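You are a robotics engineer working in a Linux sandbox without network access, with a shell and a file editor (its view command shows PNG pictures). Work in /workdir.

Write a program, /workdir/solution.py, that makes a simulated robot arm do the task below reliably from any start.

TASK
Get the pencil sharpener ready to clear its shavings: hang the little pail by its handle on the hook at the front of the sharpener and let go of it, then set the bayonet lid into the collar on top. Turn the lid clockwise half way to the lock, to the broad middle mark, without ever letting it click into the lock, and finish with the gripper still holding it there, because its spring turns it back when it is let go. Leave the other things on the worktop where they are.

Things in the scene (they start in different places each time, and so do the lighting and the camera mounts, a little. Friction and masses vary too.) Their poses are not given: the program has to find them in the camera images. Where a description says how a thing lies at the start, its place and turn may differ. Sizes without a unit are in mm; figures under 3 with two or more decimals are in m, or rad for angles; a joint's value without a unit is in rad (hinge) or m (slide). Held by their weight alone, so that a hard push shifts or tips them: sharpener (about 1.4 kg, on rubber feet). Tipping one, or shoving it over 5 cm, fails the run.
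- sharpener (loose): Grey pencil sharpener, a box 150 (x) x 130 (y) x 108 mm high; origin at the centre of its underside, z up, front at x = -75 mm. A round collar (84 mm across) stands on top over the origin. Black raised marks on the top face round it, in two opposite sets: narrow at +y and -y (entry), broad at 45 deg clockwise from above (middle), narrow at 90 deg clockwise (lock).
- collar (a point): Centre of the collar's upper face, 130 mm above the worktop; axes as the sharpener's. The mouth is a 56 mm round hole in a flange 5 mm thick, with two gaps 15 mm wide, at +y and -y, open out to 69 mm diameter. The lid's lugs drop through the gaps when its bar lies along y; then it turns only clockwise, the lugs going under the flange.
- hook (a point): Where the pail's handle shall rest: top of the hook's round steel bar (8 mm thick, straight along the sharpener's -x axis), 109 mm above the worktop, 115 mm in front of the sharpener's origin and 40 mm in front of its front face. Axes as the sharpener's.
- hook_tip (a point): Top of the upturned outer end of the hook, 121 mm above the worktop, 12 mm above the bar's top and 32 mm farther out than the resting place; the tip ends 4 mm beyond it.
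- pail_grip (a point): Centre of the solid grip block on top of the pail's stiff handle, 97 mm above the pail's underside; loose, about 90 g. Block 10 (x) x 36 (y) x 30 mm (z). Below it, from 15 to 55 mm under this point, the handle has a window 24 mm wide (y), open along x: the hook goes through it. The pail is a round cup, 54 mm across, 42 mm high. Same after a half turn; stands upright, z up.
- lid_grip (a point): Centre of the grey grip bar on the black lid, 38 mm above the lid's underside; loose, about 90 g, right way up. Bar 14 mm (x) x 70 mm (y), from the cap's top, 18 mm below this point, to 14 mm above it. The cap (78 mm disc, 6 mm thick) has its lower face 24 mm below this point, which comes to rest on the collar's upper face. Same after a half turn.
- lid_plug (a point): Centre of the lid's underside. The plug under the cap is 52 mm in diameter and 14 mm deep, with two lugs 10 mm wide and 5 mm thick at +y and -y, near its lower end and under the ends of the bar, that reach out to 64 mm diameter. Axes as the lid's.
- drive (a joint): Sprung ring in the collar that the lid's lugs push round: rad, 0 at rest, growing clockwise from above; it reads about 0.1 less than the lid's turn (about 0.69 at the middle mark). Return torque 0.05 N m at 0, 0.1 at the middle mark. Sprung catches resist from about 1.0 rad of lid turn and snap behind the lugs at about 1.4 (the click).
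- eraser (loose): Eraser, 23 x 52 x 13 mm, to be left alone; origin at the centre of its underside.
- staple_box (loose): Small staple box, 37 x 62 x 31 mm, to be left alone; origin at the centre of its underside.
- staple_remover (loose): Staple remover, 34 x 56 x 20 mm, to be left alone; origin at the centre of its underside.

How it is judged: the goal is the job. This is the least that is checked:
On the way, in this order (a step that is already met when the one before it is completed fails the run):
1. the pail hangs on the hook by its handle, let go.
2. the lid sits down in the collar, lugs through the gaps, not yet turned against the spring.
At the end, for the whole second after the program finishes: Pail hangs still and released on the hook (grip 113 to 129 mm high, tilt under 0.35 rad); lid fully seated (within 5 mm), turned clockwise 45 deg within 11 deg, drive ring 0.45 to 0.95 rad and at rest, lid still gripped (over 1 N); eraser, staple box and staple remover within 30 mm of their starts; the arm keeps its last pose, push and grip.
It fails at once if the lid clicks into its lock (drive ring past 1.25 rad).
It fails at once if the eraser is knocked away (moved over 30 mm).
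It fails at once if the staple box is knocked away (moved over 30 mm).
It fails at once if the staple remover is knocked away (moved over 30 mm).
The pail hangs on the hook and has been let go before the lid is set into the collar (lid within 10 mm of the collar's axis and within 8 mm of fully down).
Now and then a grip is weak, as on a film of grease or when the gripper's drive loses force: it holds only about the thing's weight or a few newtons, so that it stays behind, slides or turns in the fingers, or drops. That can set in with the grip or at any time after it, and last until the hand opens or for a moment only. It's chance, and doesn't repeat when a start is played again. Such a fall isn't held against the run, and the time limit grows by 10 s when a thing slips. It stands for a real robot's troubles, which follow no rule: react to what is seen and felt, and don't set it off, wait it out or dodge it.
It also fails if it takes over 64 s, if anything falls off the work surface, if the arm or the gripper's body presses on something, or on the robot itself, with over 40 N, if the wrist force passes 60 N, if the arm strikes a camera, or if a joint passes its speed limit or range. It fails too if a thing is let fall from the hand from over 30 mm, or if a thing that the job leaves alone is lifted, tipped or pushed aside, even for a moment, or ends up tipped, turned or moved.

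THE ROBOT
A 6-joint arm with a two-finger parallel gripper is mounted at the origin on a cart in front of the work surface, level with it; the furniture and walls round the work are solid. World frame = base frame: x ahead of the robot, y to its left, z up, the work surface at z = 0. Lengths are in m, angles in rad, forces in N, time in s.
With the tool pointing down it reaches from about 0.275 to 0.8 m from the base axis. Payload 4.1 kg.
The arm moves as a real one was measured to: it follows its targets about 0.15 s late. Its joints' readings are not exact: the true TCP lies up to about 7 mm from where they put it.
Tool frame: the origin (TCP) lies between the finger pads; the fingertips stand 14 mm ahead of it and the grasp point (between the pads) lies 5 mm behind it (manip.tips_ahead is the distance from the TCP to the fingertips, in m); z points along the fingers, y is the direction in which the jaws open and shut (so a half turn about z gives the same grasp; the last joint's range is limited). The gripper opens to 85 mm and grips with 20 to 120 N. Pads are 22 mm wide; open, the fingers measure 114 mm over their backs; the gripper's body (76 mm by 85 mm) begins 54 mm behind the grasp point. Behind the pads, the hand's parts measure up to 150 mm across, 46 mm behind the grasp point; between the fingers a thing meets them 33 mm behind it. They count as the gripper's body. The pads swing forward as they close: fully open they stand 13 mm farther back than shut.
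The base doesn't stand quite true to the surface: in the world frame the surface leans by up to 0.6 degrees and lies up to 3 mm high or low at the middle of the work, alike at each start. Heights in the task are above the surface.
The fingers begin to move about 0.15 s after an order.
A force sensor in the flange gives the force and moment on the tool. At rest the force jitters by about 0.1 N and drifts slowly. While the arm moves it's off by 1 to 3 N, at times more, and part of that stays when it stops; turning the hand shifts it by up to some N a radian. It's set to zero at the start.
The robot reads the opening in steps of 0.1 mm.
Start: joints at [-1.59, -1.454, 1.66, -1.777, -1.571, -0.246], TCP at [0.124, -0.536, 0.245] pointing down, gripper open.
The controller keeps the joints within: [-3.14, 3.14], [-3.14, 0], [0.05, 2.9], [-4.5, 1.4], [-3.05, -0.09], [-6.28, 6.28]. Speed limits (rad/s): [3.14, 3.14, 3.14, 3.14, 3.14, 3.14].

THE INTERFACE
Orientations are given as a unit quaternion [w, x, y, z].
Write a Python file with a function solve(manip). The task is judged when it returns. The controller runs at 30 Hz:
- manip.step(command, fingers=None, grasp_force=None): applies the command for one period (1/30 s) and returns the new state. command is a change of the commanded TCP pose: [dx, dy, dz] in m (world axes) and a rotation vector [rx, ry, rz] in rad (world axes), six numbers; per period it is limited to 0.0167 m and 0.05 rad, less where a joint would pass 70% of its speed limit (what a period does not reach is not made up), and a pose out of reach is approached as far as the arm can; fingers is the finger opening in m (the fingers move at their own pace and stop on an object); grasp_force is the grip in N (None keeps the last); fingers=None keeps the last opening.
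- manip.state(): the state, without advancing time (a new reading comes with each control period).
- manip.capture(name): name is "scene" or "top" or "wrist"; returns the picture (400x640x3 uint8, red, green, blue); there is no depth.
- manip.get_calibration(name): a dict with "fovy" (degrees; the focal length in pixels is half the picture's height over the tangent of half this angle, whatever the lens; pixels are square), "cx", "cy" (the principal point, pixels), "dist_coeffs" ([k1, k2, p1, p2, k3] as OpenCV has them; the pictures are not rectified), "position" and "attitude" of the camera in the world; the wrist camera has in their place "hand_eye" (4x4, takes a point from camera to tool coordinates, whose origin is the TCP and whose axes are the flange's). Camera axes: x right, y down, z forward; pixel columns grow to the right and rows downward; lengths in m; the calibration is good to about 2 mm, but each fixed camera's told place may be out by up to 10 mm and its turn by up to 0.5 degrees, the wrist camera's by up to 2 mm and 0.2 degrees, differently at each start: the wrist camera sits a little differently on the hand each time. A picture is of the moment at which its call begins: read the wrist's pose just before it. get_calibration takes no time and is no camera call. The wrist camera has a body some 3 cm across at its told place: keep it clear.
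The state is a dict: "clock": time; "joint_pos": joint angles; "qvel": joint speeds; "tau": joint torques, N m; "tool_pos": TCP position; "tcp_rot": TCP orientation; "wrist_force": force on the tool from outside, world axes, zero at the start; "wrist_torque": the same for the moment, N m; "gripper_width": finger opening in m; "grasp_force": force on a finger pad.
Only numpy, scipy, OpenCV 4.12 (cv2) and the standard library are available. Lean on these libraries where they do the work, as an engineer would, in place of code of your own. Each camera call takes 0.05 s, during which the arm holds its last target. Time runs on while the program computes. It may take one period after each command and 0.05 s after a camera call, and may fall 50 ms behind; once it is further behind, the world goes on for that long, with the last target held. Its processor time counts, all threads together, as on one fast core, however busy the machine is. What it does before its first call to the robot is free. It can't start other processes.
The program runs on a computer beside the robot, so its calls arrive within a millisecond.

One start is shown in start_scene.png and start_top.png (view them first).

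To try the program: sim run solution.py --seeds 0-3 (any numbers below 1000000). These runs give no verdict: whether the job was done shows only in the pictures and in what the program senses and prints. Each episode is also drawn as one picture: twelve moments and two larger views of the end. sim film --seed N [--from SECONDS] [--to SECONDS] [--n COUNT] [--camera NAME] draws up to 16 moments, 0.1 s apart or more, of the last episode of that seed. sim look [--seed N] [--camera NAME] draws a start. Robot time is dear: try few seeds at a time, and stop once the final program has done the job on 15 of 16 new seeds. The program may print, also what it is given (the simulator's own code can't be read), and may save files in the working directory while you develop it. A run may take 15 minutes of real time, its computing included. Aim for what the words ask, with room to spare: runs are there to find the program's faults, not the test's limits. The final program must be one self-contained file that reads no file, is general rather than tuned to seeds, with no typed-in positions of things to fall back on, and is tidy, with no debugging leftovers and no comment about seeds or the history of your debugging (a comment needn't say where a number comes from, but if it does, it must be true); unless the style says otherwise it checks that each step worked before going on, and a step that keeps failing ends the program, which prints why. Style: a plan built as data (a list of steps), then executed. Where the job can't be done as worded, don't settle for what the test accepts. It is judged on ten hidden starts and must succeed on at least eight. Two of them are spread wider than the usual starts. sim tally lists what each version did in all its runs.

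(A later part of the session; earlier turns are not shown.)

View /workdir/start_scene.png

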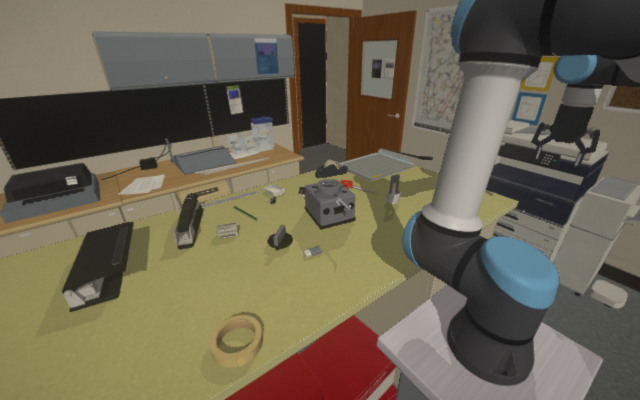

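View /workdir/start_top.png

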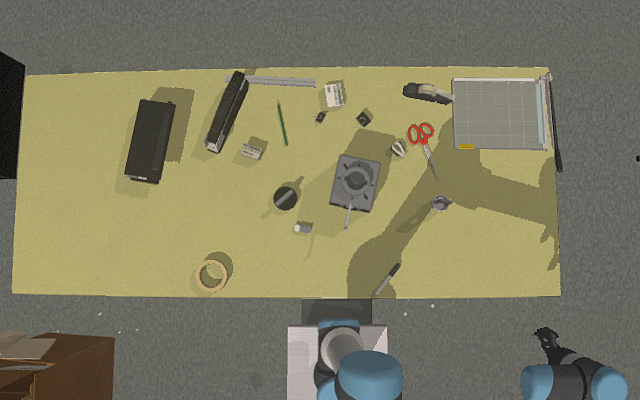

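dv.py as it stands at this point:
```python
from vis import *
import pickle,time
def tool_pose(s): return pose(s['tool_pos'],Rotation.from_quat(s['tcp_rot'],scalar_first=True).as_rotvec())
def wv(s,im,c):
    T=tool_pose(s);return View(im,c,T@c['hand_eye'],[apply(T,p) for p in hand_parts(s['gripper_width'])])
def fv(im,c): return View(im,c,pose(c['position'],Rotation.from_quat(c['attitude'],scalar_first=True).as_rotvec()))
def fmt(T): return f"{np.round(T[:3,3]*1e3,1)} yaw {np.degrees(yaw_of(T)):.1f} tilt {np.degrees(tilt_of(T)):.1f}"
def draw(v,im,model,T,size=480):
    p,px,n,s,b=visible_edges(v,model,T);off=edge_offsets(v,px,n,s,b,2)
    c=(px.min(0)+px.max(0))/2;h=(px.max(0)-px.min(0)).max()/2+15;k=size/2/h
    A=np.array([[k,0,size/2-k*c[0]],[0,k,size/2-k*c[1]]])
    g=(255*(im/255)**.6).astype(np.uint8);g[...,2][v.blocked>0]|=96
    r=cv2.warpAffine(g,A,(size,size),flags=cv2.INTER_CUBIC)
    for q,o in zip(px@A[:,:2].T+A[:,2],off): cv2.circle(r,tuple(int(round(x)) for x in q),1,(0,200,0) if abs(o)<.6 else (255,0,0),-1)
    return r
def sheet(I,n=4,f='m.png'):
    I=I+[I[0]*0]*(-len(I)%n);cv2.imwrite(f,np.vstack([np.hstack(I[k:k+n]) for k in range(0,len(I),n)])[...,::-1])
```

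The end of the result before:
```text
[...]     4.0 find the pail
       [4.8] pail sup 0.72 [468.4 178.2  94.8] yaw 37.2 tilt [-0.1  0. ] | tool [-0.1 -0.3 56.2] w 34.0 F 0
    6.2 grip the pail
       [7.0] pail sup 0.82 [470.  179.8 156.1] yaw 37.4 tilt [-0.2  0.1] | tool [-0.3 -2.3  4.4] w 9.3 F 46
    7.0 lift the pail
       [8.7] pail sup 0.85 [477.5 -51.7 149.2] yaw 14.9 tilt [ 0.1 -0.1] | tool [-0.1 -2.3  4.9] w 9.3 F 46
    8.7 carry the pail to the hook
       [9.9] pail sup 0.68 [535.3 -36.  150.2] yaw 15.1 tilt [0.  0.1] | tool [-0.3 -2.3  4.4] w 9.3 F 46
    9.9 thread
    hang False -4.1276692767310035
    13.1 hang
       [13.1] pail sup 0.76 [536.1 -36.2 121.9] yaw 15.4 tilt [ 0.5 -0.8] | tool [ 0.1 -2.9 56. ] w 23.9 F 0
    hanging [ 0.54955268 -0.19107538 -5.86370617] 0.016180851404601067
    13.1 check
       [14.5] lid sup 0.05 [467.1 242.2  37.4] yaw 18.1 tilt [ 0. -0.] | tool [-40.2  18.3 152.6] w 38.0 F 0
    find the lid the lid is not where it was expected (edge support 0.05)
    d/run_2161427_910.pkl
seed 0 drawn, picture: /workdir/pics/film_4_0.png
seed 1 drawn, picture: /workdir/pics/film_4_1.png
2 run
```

View /workdir/pics/film_4_0.png

```bash
cd /workdir; cat > show.py <<'E'
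from dv import *
import sys
M={m.name:m for m in(SHARPENER,PAIL,LID)}
I=[]
for f in sys.argv[1:]:
    o=pickle.load(open(f,'rb'))
    for i,n,g,T,su,sp in o['fits']:
        if n=='sharpener' and su<.1: continue
        _,s,im=o['imgs'][i];v=wv(s,im,o['cal']['wrist'])
        try:r=draw(v,im,M[n],T,384)
        except Exception: r=cv2.resize(im,(384,384))
        cv2.putText(r,f"{s['clock']:.1f} {su:.2f}",(4,18),0,.6,(255,0,255),2);I.append(r)
sheet(I,5)
E
python3 show.py d/run_2161578_127.pkl d/run_2161427_910.pkl; cat > z.py <<'E'
from dv import *
o=pickle.load(open('d/run_2161427_910.pkl','rb'))
tv=fv(o['imgs'][0][2],o['cal']['top'])
for m in(SHARPENER,PAIL,LID): print(m.name,[(round(s,2),fmt(T)) for s,T in candidates(tv,m)[:4]])
cv2.imwrite('m2.png',cv2.resize(np.hstack([o['imgs'][0][2][...,::-1],np.repeat(tv.worktop[...,None]*255,3,2)]),None,fx=1.5,fy=1.5))
o=pickle.load(open('d/run_2161578_127.pkl','rb'))
for s in o['states']:
    t=s['clock']
    if 5.6<t<6.5 or 10.3<t<12.2 and round(t*30)%2 or 22<t<23.3 or t>23.3 and round(t*30)%5==0: print(f"{t:.2f} z {s['tool_pos'][2]*1e3:.2f}",np.round(s['wrist_force'],1),np.round(s['wrist_torque'],2),f"{s['gripper_width']*1e3:.1f} {s['grasp_force']:.1f}")
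E
python3 z.py
```

View /workdir/m.png

View /workdir/m2.png

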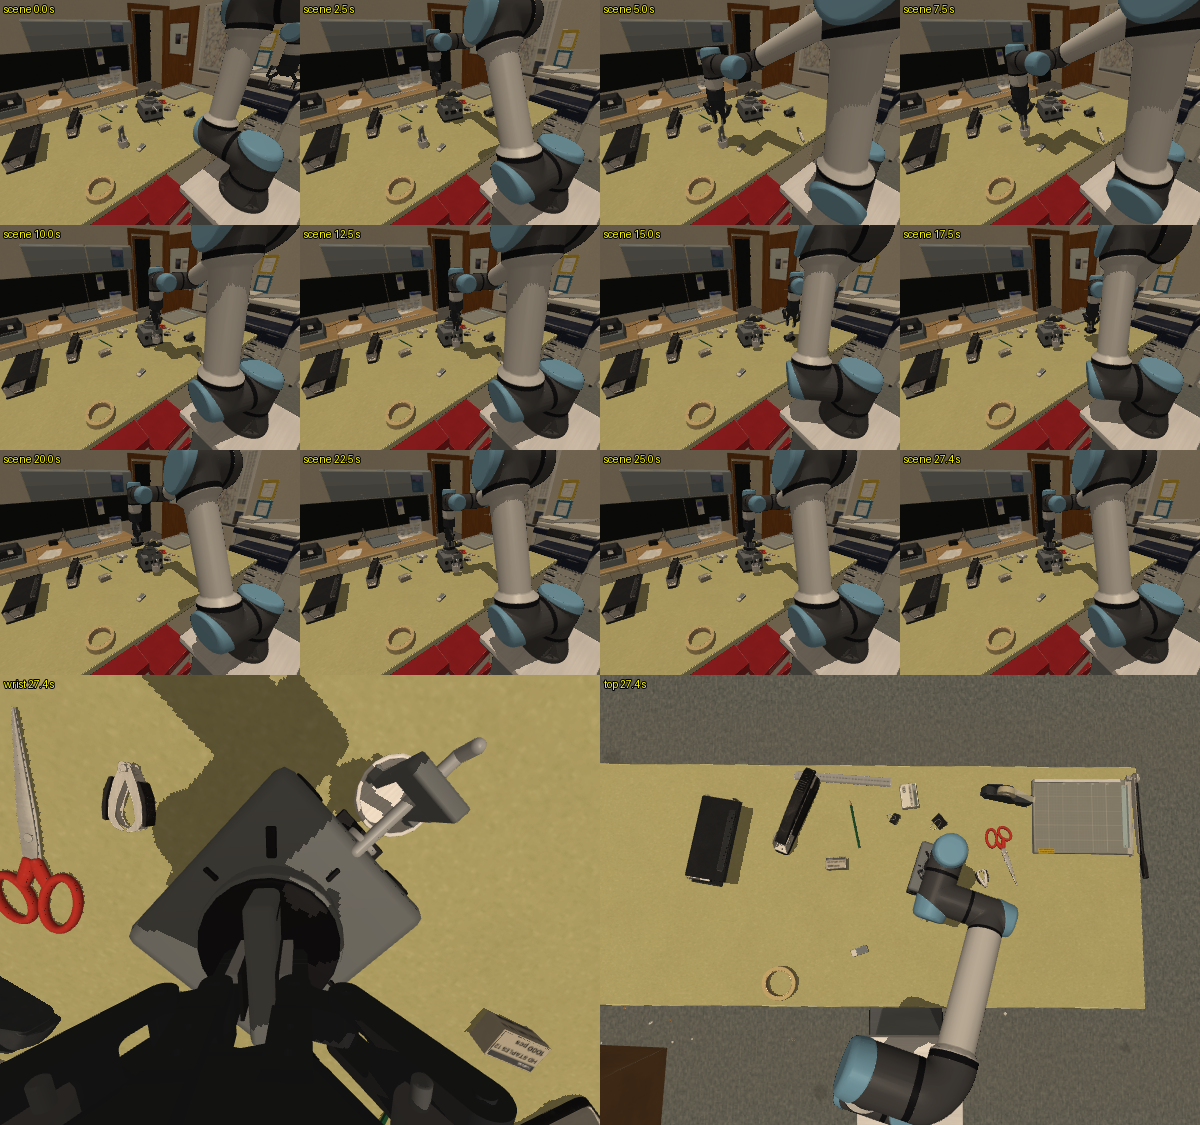

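```text
sharpener [(0.85, '[635.6   8.3 130. ] yaw 15.0 tilt 0.0'), (0.39, '[179.2 800.5 130. ] yaw 165.0 tilt 0.0')]
pail [(0.73, '[459.7 188.9  97. ] yaw 45.0 tilt 0.0'), (0.43, '[725.2 407.6  97. ] yaw 75.0 tilt 0.0'), (0.38, '[ 490.7 -284.    97. ] yaw 0.0 tilt 0.0'), (0.29, '[652.2 268.1  97. ] yaw 60.0 tilt 0.0')]
lid [(0.37, '[462.9 198.5  38. ] yaw 150.0 tilt 0.0'), (0.16, '[153.5 827.8  38. ] yaw 60.0 tilt 0.0')]
5.62 z 109.15 [-4.4  0.6 -0.3] [0.01 0.15 0.03] 34.0 0.0
5.65 z 106.67 [-4.4  0.2 -0.4] [0.02 0.13 0.02] 34.0 0.0
5.68 z 104.96 [-3.3  0.  -0.3] [0.  0.1 0. ] 34.0 0.0
5.72 z 103.67 [-3.  -0.5 -0.6] [-0.    0.1  -0.01] 34.0 0.0
5.75 z 102.79 [-3.2 -0.2 -0.2] [0.01 0.09 0.02] 34.0 0.0
5.78 z 102.20 [-3.4 -0.1 -0.1] [0.02 0.12 0.01] 34.0 0.0
5.82 z 101.89 [-3.4  0.5 -0.2] [0.03 0.13 0.03] 34.0 0.0
5.85 z 101.60 [-3.5  0.4 -0.4] [0.03 0.11 0.01] 34.0 0.0
5.88 z 101.50 [-3.4  0.3 -0.1] [ 0.03  0.11 -0.  ] 34.0 0.0
5.92 z 101.40 [-3.2  0.3 -0.2] [0.02 0.1  0.  ] 34.0 0.0
5.95 z 101.33 [-3.2  0.2 -0.3] [0.02 0.11 0.01] 34.0 0.0
5.98 z 101.31 [-3.6  0.3 -0.1] [0.02 0.09 0.01] 34.0 0.0
6.02 z 101.29 [-3.5  0.5 -0.2] [0.02 0.11 0.  ] 34.0 0.0
6.05 z 101.26 [-3.5  0.2 -0.2] [0.04 0.1  0.01] 32.6 0.0
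6.08 z 101.22 [-3.3  0.5 -0.4] [0.03 0.12 0.02] 28.1 0.0
6.12 z 101.29 [-3.4  0.4 -0.4] [0.02 0.12 0.01] 23.1 0.0
6.15 z 101.28 [-3.2  0.3 -0.5] [0.02 0.1  0.01] 18.2 0.0
6.18 z 101.27 [-3.5  0.4 -0.3] [0.02 0.1  0.01] 13.2 0.0
6.22 z 101.23 [-1.4  2.3 -0.6] [ 0.42 -0.34 -0.  ] 9.3 45.6
6.25 z 101.22 [-3.6  0.3 -0.4] [0.02 0.13 0.01] 9.3 45.6
6.28 z 101.25 [-3.7  0.3 -0.7] [0.02 0.13 0.02] 9.3 45.6
6.32 z 101.26 [-3.4  0.2 -0.6] [0.01 0.13 0.01] 9.3 45.6
6.35 z 101.24 [-3.4  0.3 -0.4] [0.   0.14 0.01] 9.3 45.6
6.38 z 101.26 [-3.3  0.3 -1.2] [0.02 0.07 0.01] 9.3 45.6
6.42 z 101.33 [-3.7  0.3 -1.9] [0.01 0.12 0.02] 9.3 45.5
6.45 z 101.73 [-3.5  0.5 -2.1] [0.04 0.11 0.02] 9.3 45.5
6.48 z 102.80 [-4.   0.1 -2.3] [0.02 0.11 0.02] 9.3 45.5
10.37 z 138.40 [ 4.2 -2.5 -0.9] [-0.07 -0.17 -0.  ] 9.3 45.5
10.43 z 138.07 [ 4.5 -2.3 -1. ] [-0.1  -0.17  0.01] 9.3 45.5
10.50 z 137.93 [ 4.4 -1.9 -0.7] [-0.07 -0.17  0.01] 9.3 45.5
10.57 z 137.68 [ 4.2 -2.3 -0.8] [-0.06 -0.14  0.01] 9.3 45.5
10.63 z 137.32 [ 4.6 -2.4 -0.5] [-0.09 -0.18  0.  ] 9.3 45.5
10.70 z 136.85 [ 4.9 -2.1 -0.5] [-0.09 -0.18  0.  ] 9.3 45.5
10.77 z 136.33 [ 4.1 -2.  -0.3] [-0.06 -0.15 -0.01] 9.3 45.5
10.83 z 135.84 [ 4.2 -2.1 -0.4] [-0.08 -0.17  0.01] 9.3 45.5
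10.90 z 135.32 [ 4.5 -1.8 -0.4] [-0.07 -0.17  0.01] 9.3 45.5
10.97 z 134.81 [ 4.4 -1.7 -0.8] [-0.06 -0.17  0.01] 9.3 45.5
11.03 z 134.23 [ 4.4 -2.1 -0.9] [-0.07 -0.16 -0.  ] 9.3 45.5
11.10 z 133.70 [ 4.2 -2.4 -1.2] [-0.06 -0.15  0.  ] 9.3 45.5
11.17 z 133.21 [ 3.6 -2.  -1.4] [-0.07 -0.15  0.  ] 9.3 45.5
11.23 z 132.66 [ 4.  -1.8 -1.4] [-0.07 -0.14  0.01] 9.3 45.5
11.30 z 132.13 [ 3.6 -2.3 -1.2] [-0.08 -0.13 -0.01] 9.3 45.5
11.37 z 131.60 [ 3.4 -2.2 -1.3] [-0.08 -0.12  0.01] 9.3 45.5
11.43 z 131.10 [ 3.9 -1.9 -1.6] [-0.05 -0.15 -0.  ] 9.3 45.5
11.50 z 130.53 [ 3.8 -2.  -1.9] [-0.07 -0.14  0.  ] 9.3 45.5
11.57 z 130.01 [ 4.  -1.7 -1.4] [-0.08 -0.15  0.03] 9.3 45.5
11.63 z 129.50 [ 3.8 -2.1 -0.8] [-0.06 -0.13  0.02] 9.3 45.5
11.70 z 129.10 [ 4.1 -2.  -1.3] [-0.05 -0.14  0.02] 9.3 45.5
11.77 z 128.98 [ 4.2 -2.1 -1. ] [-0.07 -0.13  0.  ] 9.3 45.5
11.83 z 128.94 [ 4.  -1.9 -0.5] [-0.05 -0.1   0.02] 9.3 45.5
11.90 z 128.91 [ 4.2 -1.9 -0.4] [-0.05 -0.1   0.  ] 9.3 45.5
11.97 z 128.94 [ 4.3 -1.8 -0.3] [-0.08 -0.15  0.  ] 15.2 0.0
12.03 z 128.90 [ 4.5 -2.1 -0.4] [-0.08 -0.17  0.01] 23.5 0.0
12.10 z 128.92 [ 4.3 -2.2 -0.5] [-0.07 -0.15  0.01] 23.9 0.0
12.17 z 128.92 [ 4.3 -2.  -0.4] [-0.07 -0.16  0.  ] 23.9 0.0
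22.03 z 169.59 [ 4.1 -1.5 -0.6] [-0.08 -0.14  0.  ] 13.3 41.0
22.07 z 169.05 [ 4.5 -1.8 -0.4] [-0.1  -0.15  0.02] 13.3 41.0
22.10 z 168.60 [ 4.1 -2.  -0.5] [-0.1  -0.15  0.02] 13.3 41.0
22.13 z 168.09 [ 4.2 -1.9 -1.2] [-0.1  -0.14  0.01] 13.3 41.0
22.17 z 167.58 [ 4.1 -1.9 -1.2] [-0.11 -0.14  0.02] 13.3 41.0
22.20 z 167.07 [ 4.3 -1.8 -1.4] [-0.09 -0.14  0.01] 13.3 41.0
22.23 z 166.55 [ 3.8 -1.7 -0.9] [-0.09 -0.12 -0.01] 13.3 41.0
22.27 z 166.09 [ 4.  -1.6 -1. ] [-0.09 -0.12  0.  ] 13.3 41.0
22.30 z 165.55 [ 4.4 -1.4 -1.2] [-0.09 -0.16  0.  ] 13.3 41.0
22.33 z 165.06 [ 4.7 -1.5 -1.1] [-0.1  -0.14  0.  ] 13.3 41.0
22.37 z 164.58 [ 4.3 -0.9 -0.9] [-0.07 -0.13  0.02] 13.3 41.0
22.40 z 164.11 [ 4.1 -1.3 -1. ] [-0.08 -0.14  0.01] 13.3 41.0
22.43 z 163.56 [ 4.6 -1.2 -0.9] [-0.08 -0.15  0.  ] 13.3 41.0
22.47 z 163.04 [ 4.2 -1.5 -1.2] [-0.09 -0.14  0.  ] 13.3 41.0
22.50 z 162.55 [ 4.4 -1.7 -1. ] [-0.11 -0.14  0.  ] 13.3 41.0
22.53 z 162.05 [ 4.5 -1.6 -1.1] [-0.1  -0.14  0.02] 13.3 41.0
22.57 z 161.58 [ 4.6 -2.1 -0.9] [-0.1  -0.16 -0.  ] 13.3 41.0
22.60 z 161.06 [ 4.  -1.8 -1. ] [-0.1  -0.14  0.01] 13.3 41.0
22.63 z 160.58 [ 4.1 -2.2 -1.4] [-0.11 -0.15  0.01] 13.3 41.0
22.67 z 160.12 [ 4.2 -2.4 -1.3] [-0.1  -0.14 -0.  ] 13.3 41.0
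22.70 z 159.55 [ 4.5 -1.9 -1.5] [-0.1  -0.15  0.  ] 13.3 41.0
22.73 z 159.08 [ 4.3 -1.9 -1.3] [-0.1  -0.14 -0.02] 13.3 41.0
22.77 z 158.58 [ 4.3 -1.9 -0.7] [-0.06 -0.13  0.  ] 13.3 41.0
22.80 z 158.20 [ 2.9 -0.1  6.8] [ 0.09  0.43 -0.06] 13.3 42.2
22.83 z 158.10 [ 2.2  0.3 10.6] [ 0.07  0.73 -0.06] 13.3 42.7
22.87 z 158.07 [ 2.   0.4 11.7] [ 0.03  0.87 -0.06] 13.3 42.8
22.90 z 158.21 [ 2.2 -0.4  8.1] [-0.03  0.61 -0.05] 13.3 42.5
22.93 z 158.24 [ 2.8 -0.7  5.4] [-0.07  0.37 -0.04] 13.3 42.0
22.97 z 158.36 [ 3.2 -1.5  3.9] [-0.08  0.24 -0.01] 13.3 41.7
23.00 z 158.36 [ 3.6 -1.5  3.3] [-0.11  0.14 -0.03] 13.3 41.6
23.03 z 158.38 [ 3.8 -1.6  2.9] [-0.12  0.06 -0.03] 13.3 41.6
23.07 z 158.43 [ 3.8 -1.8  2.6] [-0.14 -0.01 -0.  ] 13.3 41.5
23.10 z 158.40 [ 4.3 -1.7  2.1] [-0.15 -0.08  0.01] 13.3 41.4
23.13 z 158.48 [ 4.8 -2.1  0.9] [-0.19 -0.16 -0.01] 13.3 41.3
23.17 z 158.54 [ 4.7 -2.  -0.6] [-0.16 -0.19  0.  ] 13.3 41.1
23.20 z 158.62 [ 4.2 -1.7 -1.1] [-0.11 -0.16  0.01] 13.3 41.0
23.28 z 158.68 [ 4.2 -1.9 -1.1] [-0.09 -0.15  0.01] 13.3 41.0
23.32 z 158.68 [ 4.4 -1.6 -1.2] [-0.09 -0.13 -0.01] 13.3 41.0
23.35 z 158.78 [ 4.5 -1.6 -1.2] [-0.09 -0.14  0.01] 13.3 41.0
23.65 z 158.80 [ 4.7 -3.9 -1.4] [-0.2  -0.24  0.06] 13.3 40.9
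23.68 z 158.78 [ 3.8 -3.3 -0.7] [-0.21 -0.25  0.06] 13.3 40.9
23.82 z 158.79 [ 7.1 -4.2 -1.7] [-0.32 -0.33  0.07] 13.3 40.9
24.18 z 158.84 [ 8.  -7.  -1.1] [-0.64 -0.52  0.1 ] 13.3 40.9
24.32 z 158.87 [ 7.9 -8.3 -1.1] [-0.76 -0.54  0.13] 13.3 40.9
24.35 z 158.81 [ 8.9 -8.6 -1. ] [-0.77 -0.57  0.11] 13.3 40.9
24.65 z 158.86 [  8.1 -10.2  -1.2] [-1.02 -0.6   0.12] 13.3 40.9
24.68 z 158.88 [  8.1 -10.   -1.2] [-1.03 -0.59  0.13] 13.3 40.9
24.82 z 158.86 [  8.8 -11.7  -2.3] [-1.28 -0.71  0.41] 13.3 41.0
25.18 z 158.82 [  8.7 -11.7  -2. ] [-1.16 -0.56  0.46] 13.3 41.1
25.32 z 158.88 [  8.8 -11.6  -2. ] [-1.14 -0.56  0.47] 13.3 41.1
25.35 z 158.81 [  8.5 -11.7  -2. ] [-1.15 -0.55  0.5 ] 13.3 41.1
25.67 z 158.84 [  8.9 -11.7  -2. ] [-1.15 -0.57  0.49] 13.3 41.1
25.83 z 158.83 [  8.8 -11.7  -1.9] [-1.14 -0.57  0.5 ] 13.3 41.1
26.00 z 158.83 [  8.9 -11.5  -2. ] [-1.14 -0.57  0.49] 13.3 41.1
[ WARN:0@0.562] global loadsave.cpp:1063 imwrite_ Unsupported depth image for selected encoder is fallbacked to CV_8U.
```

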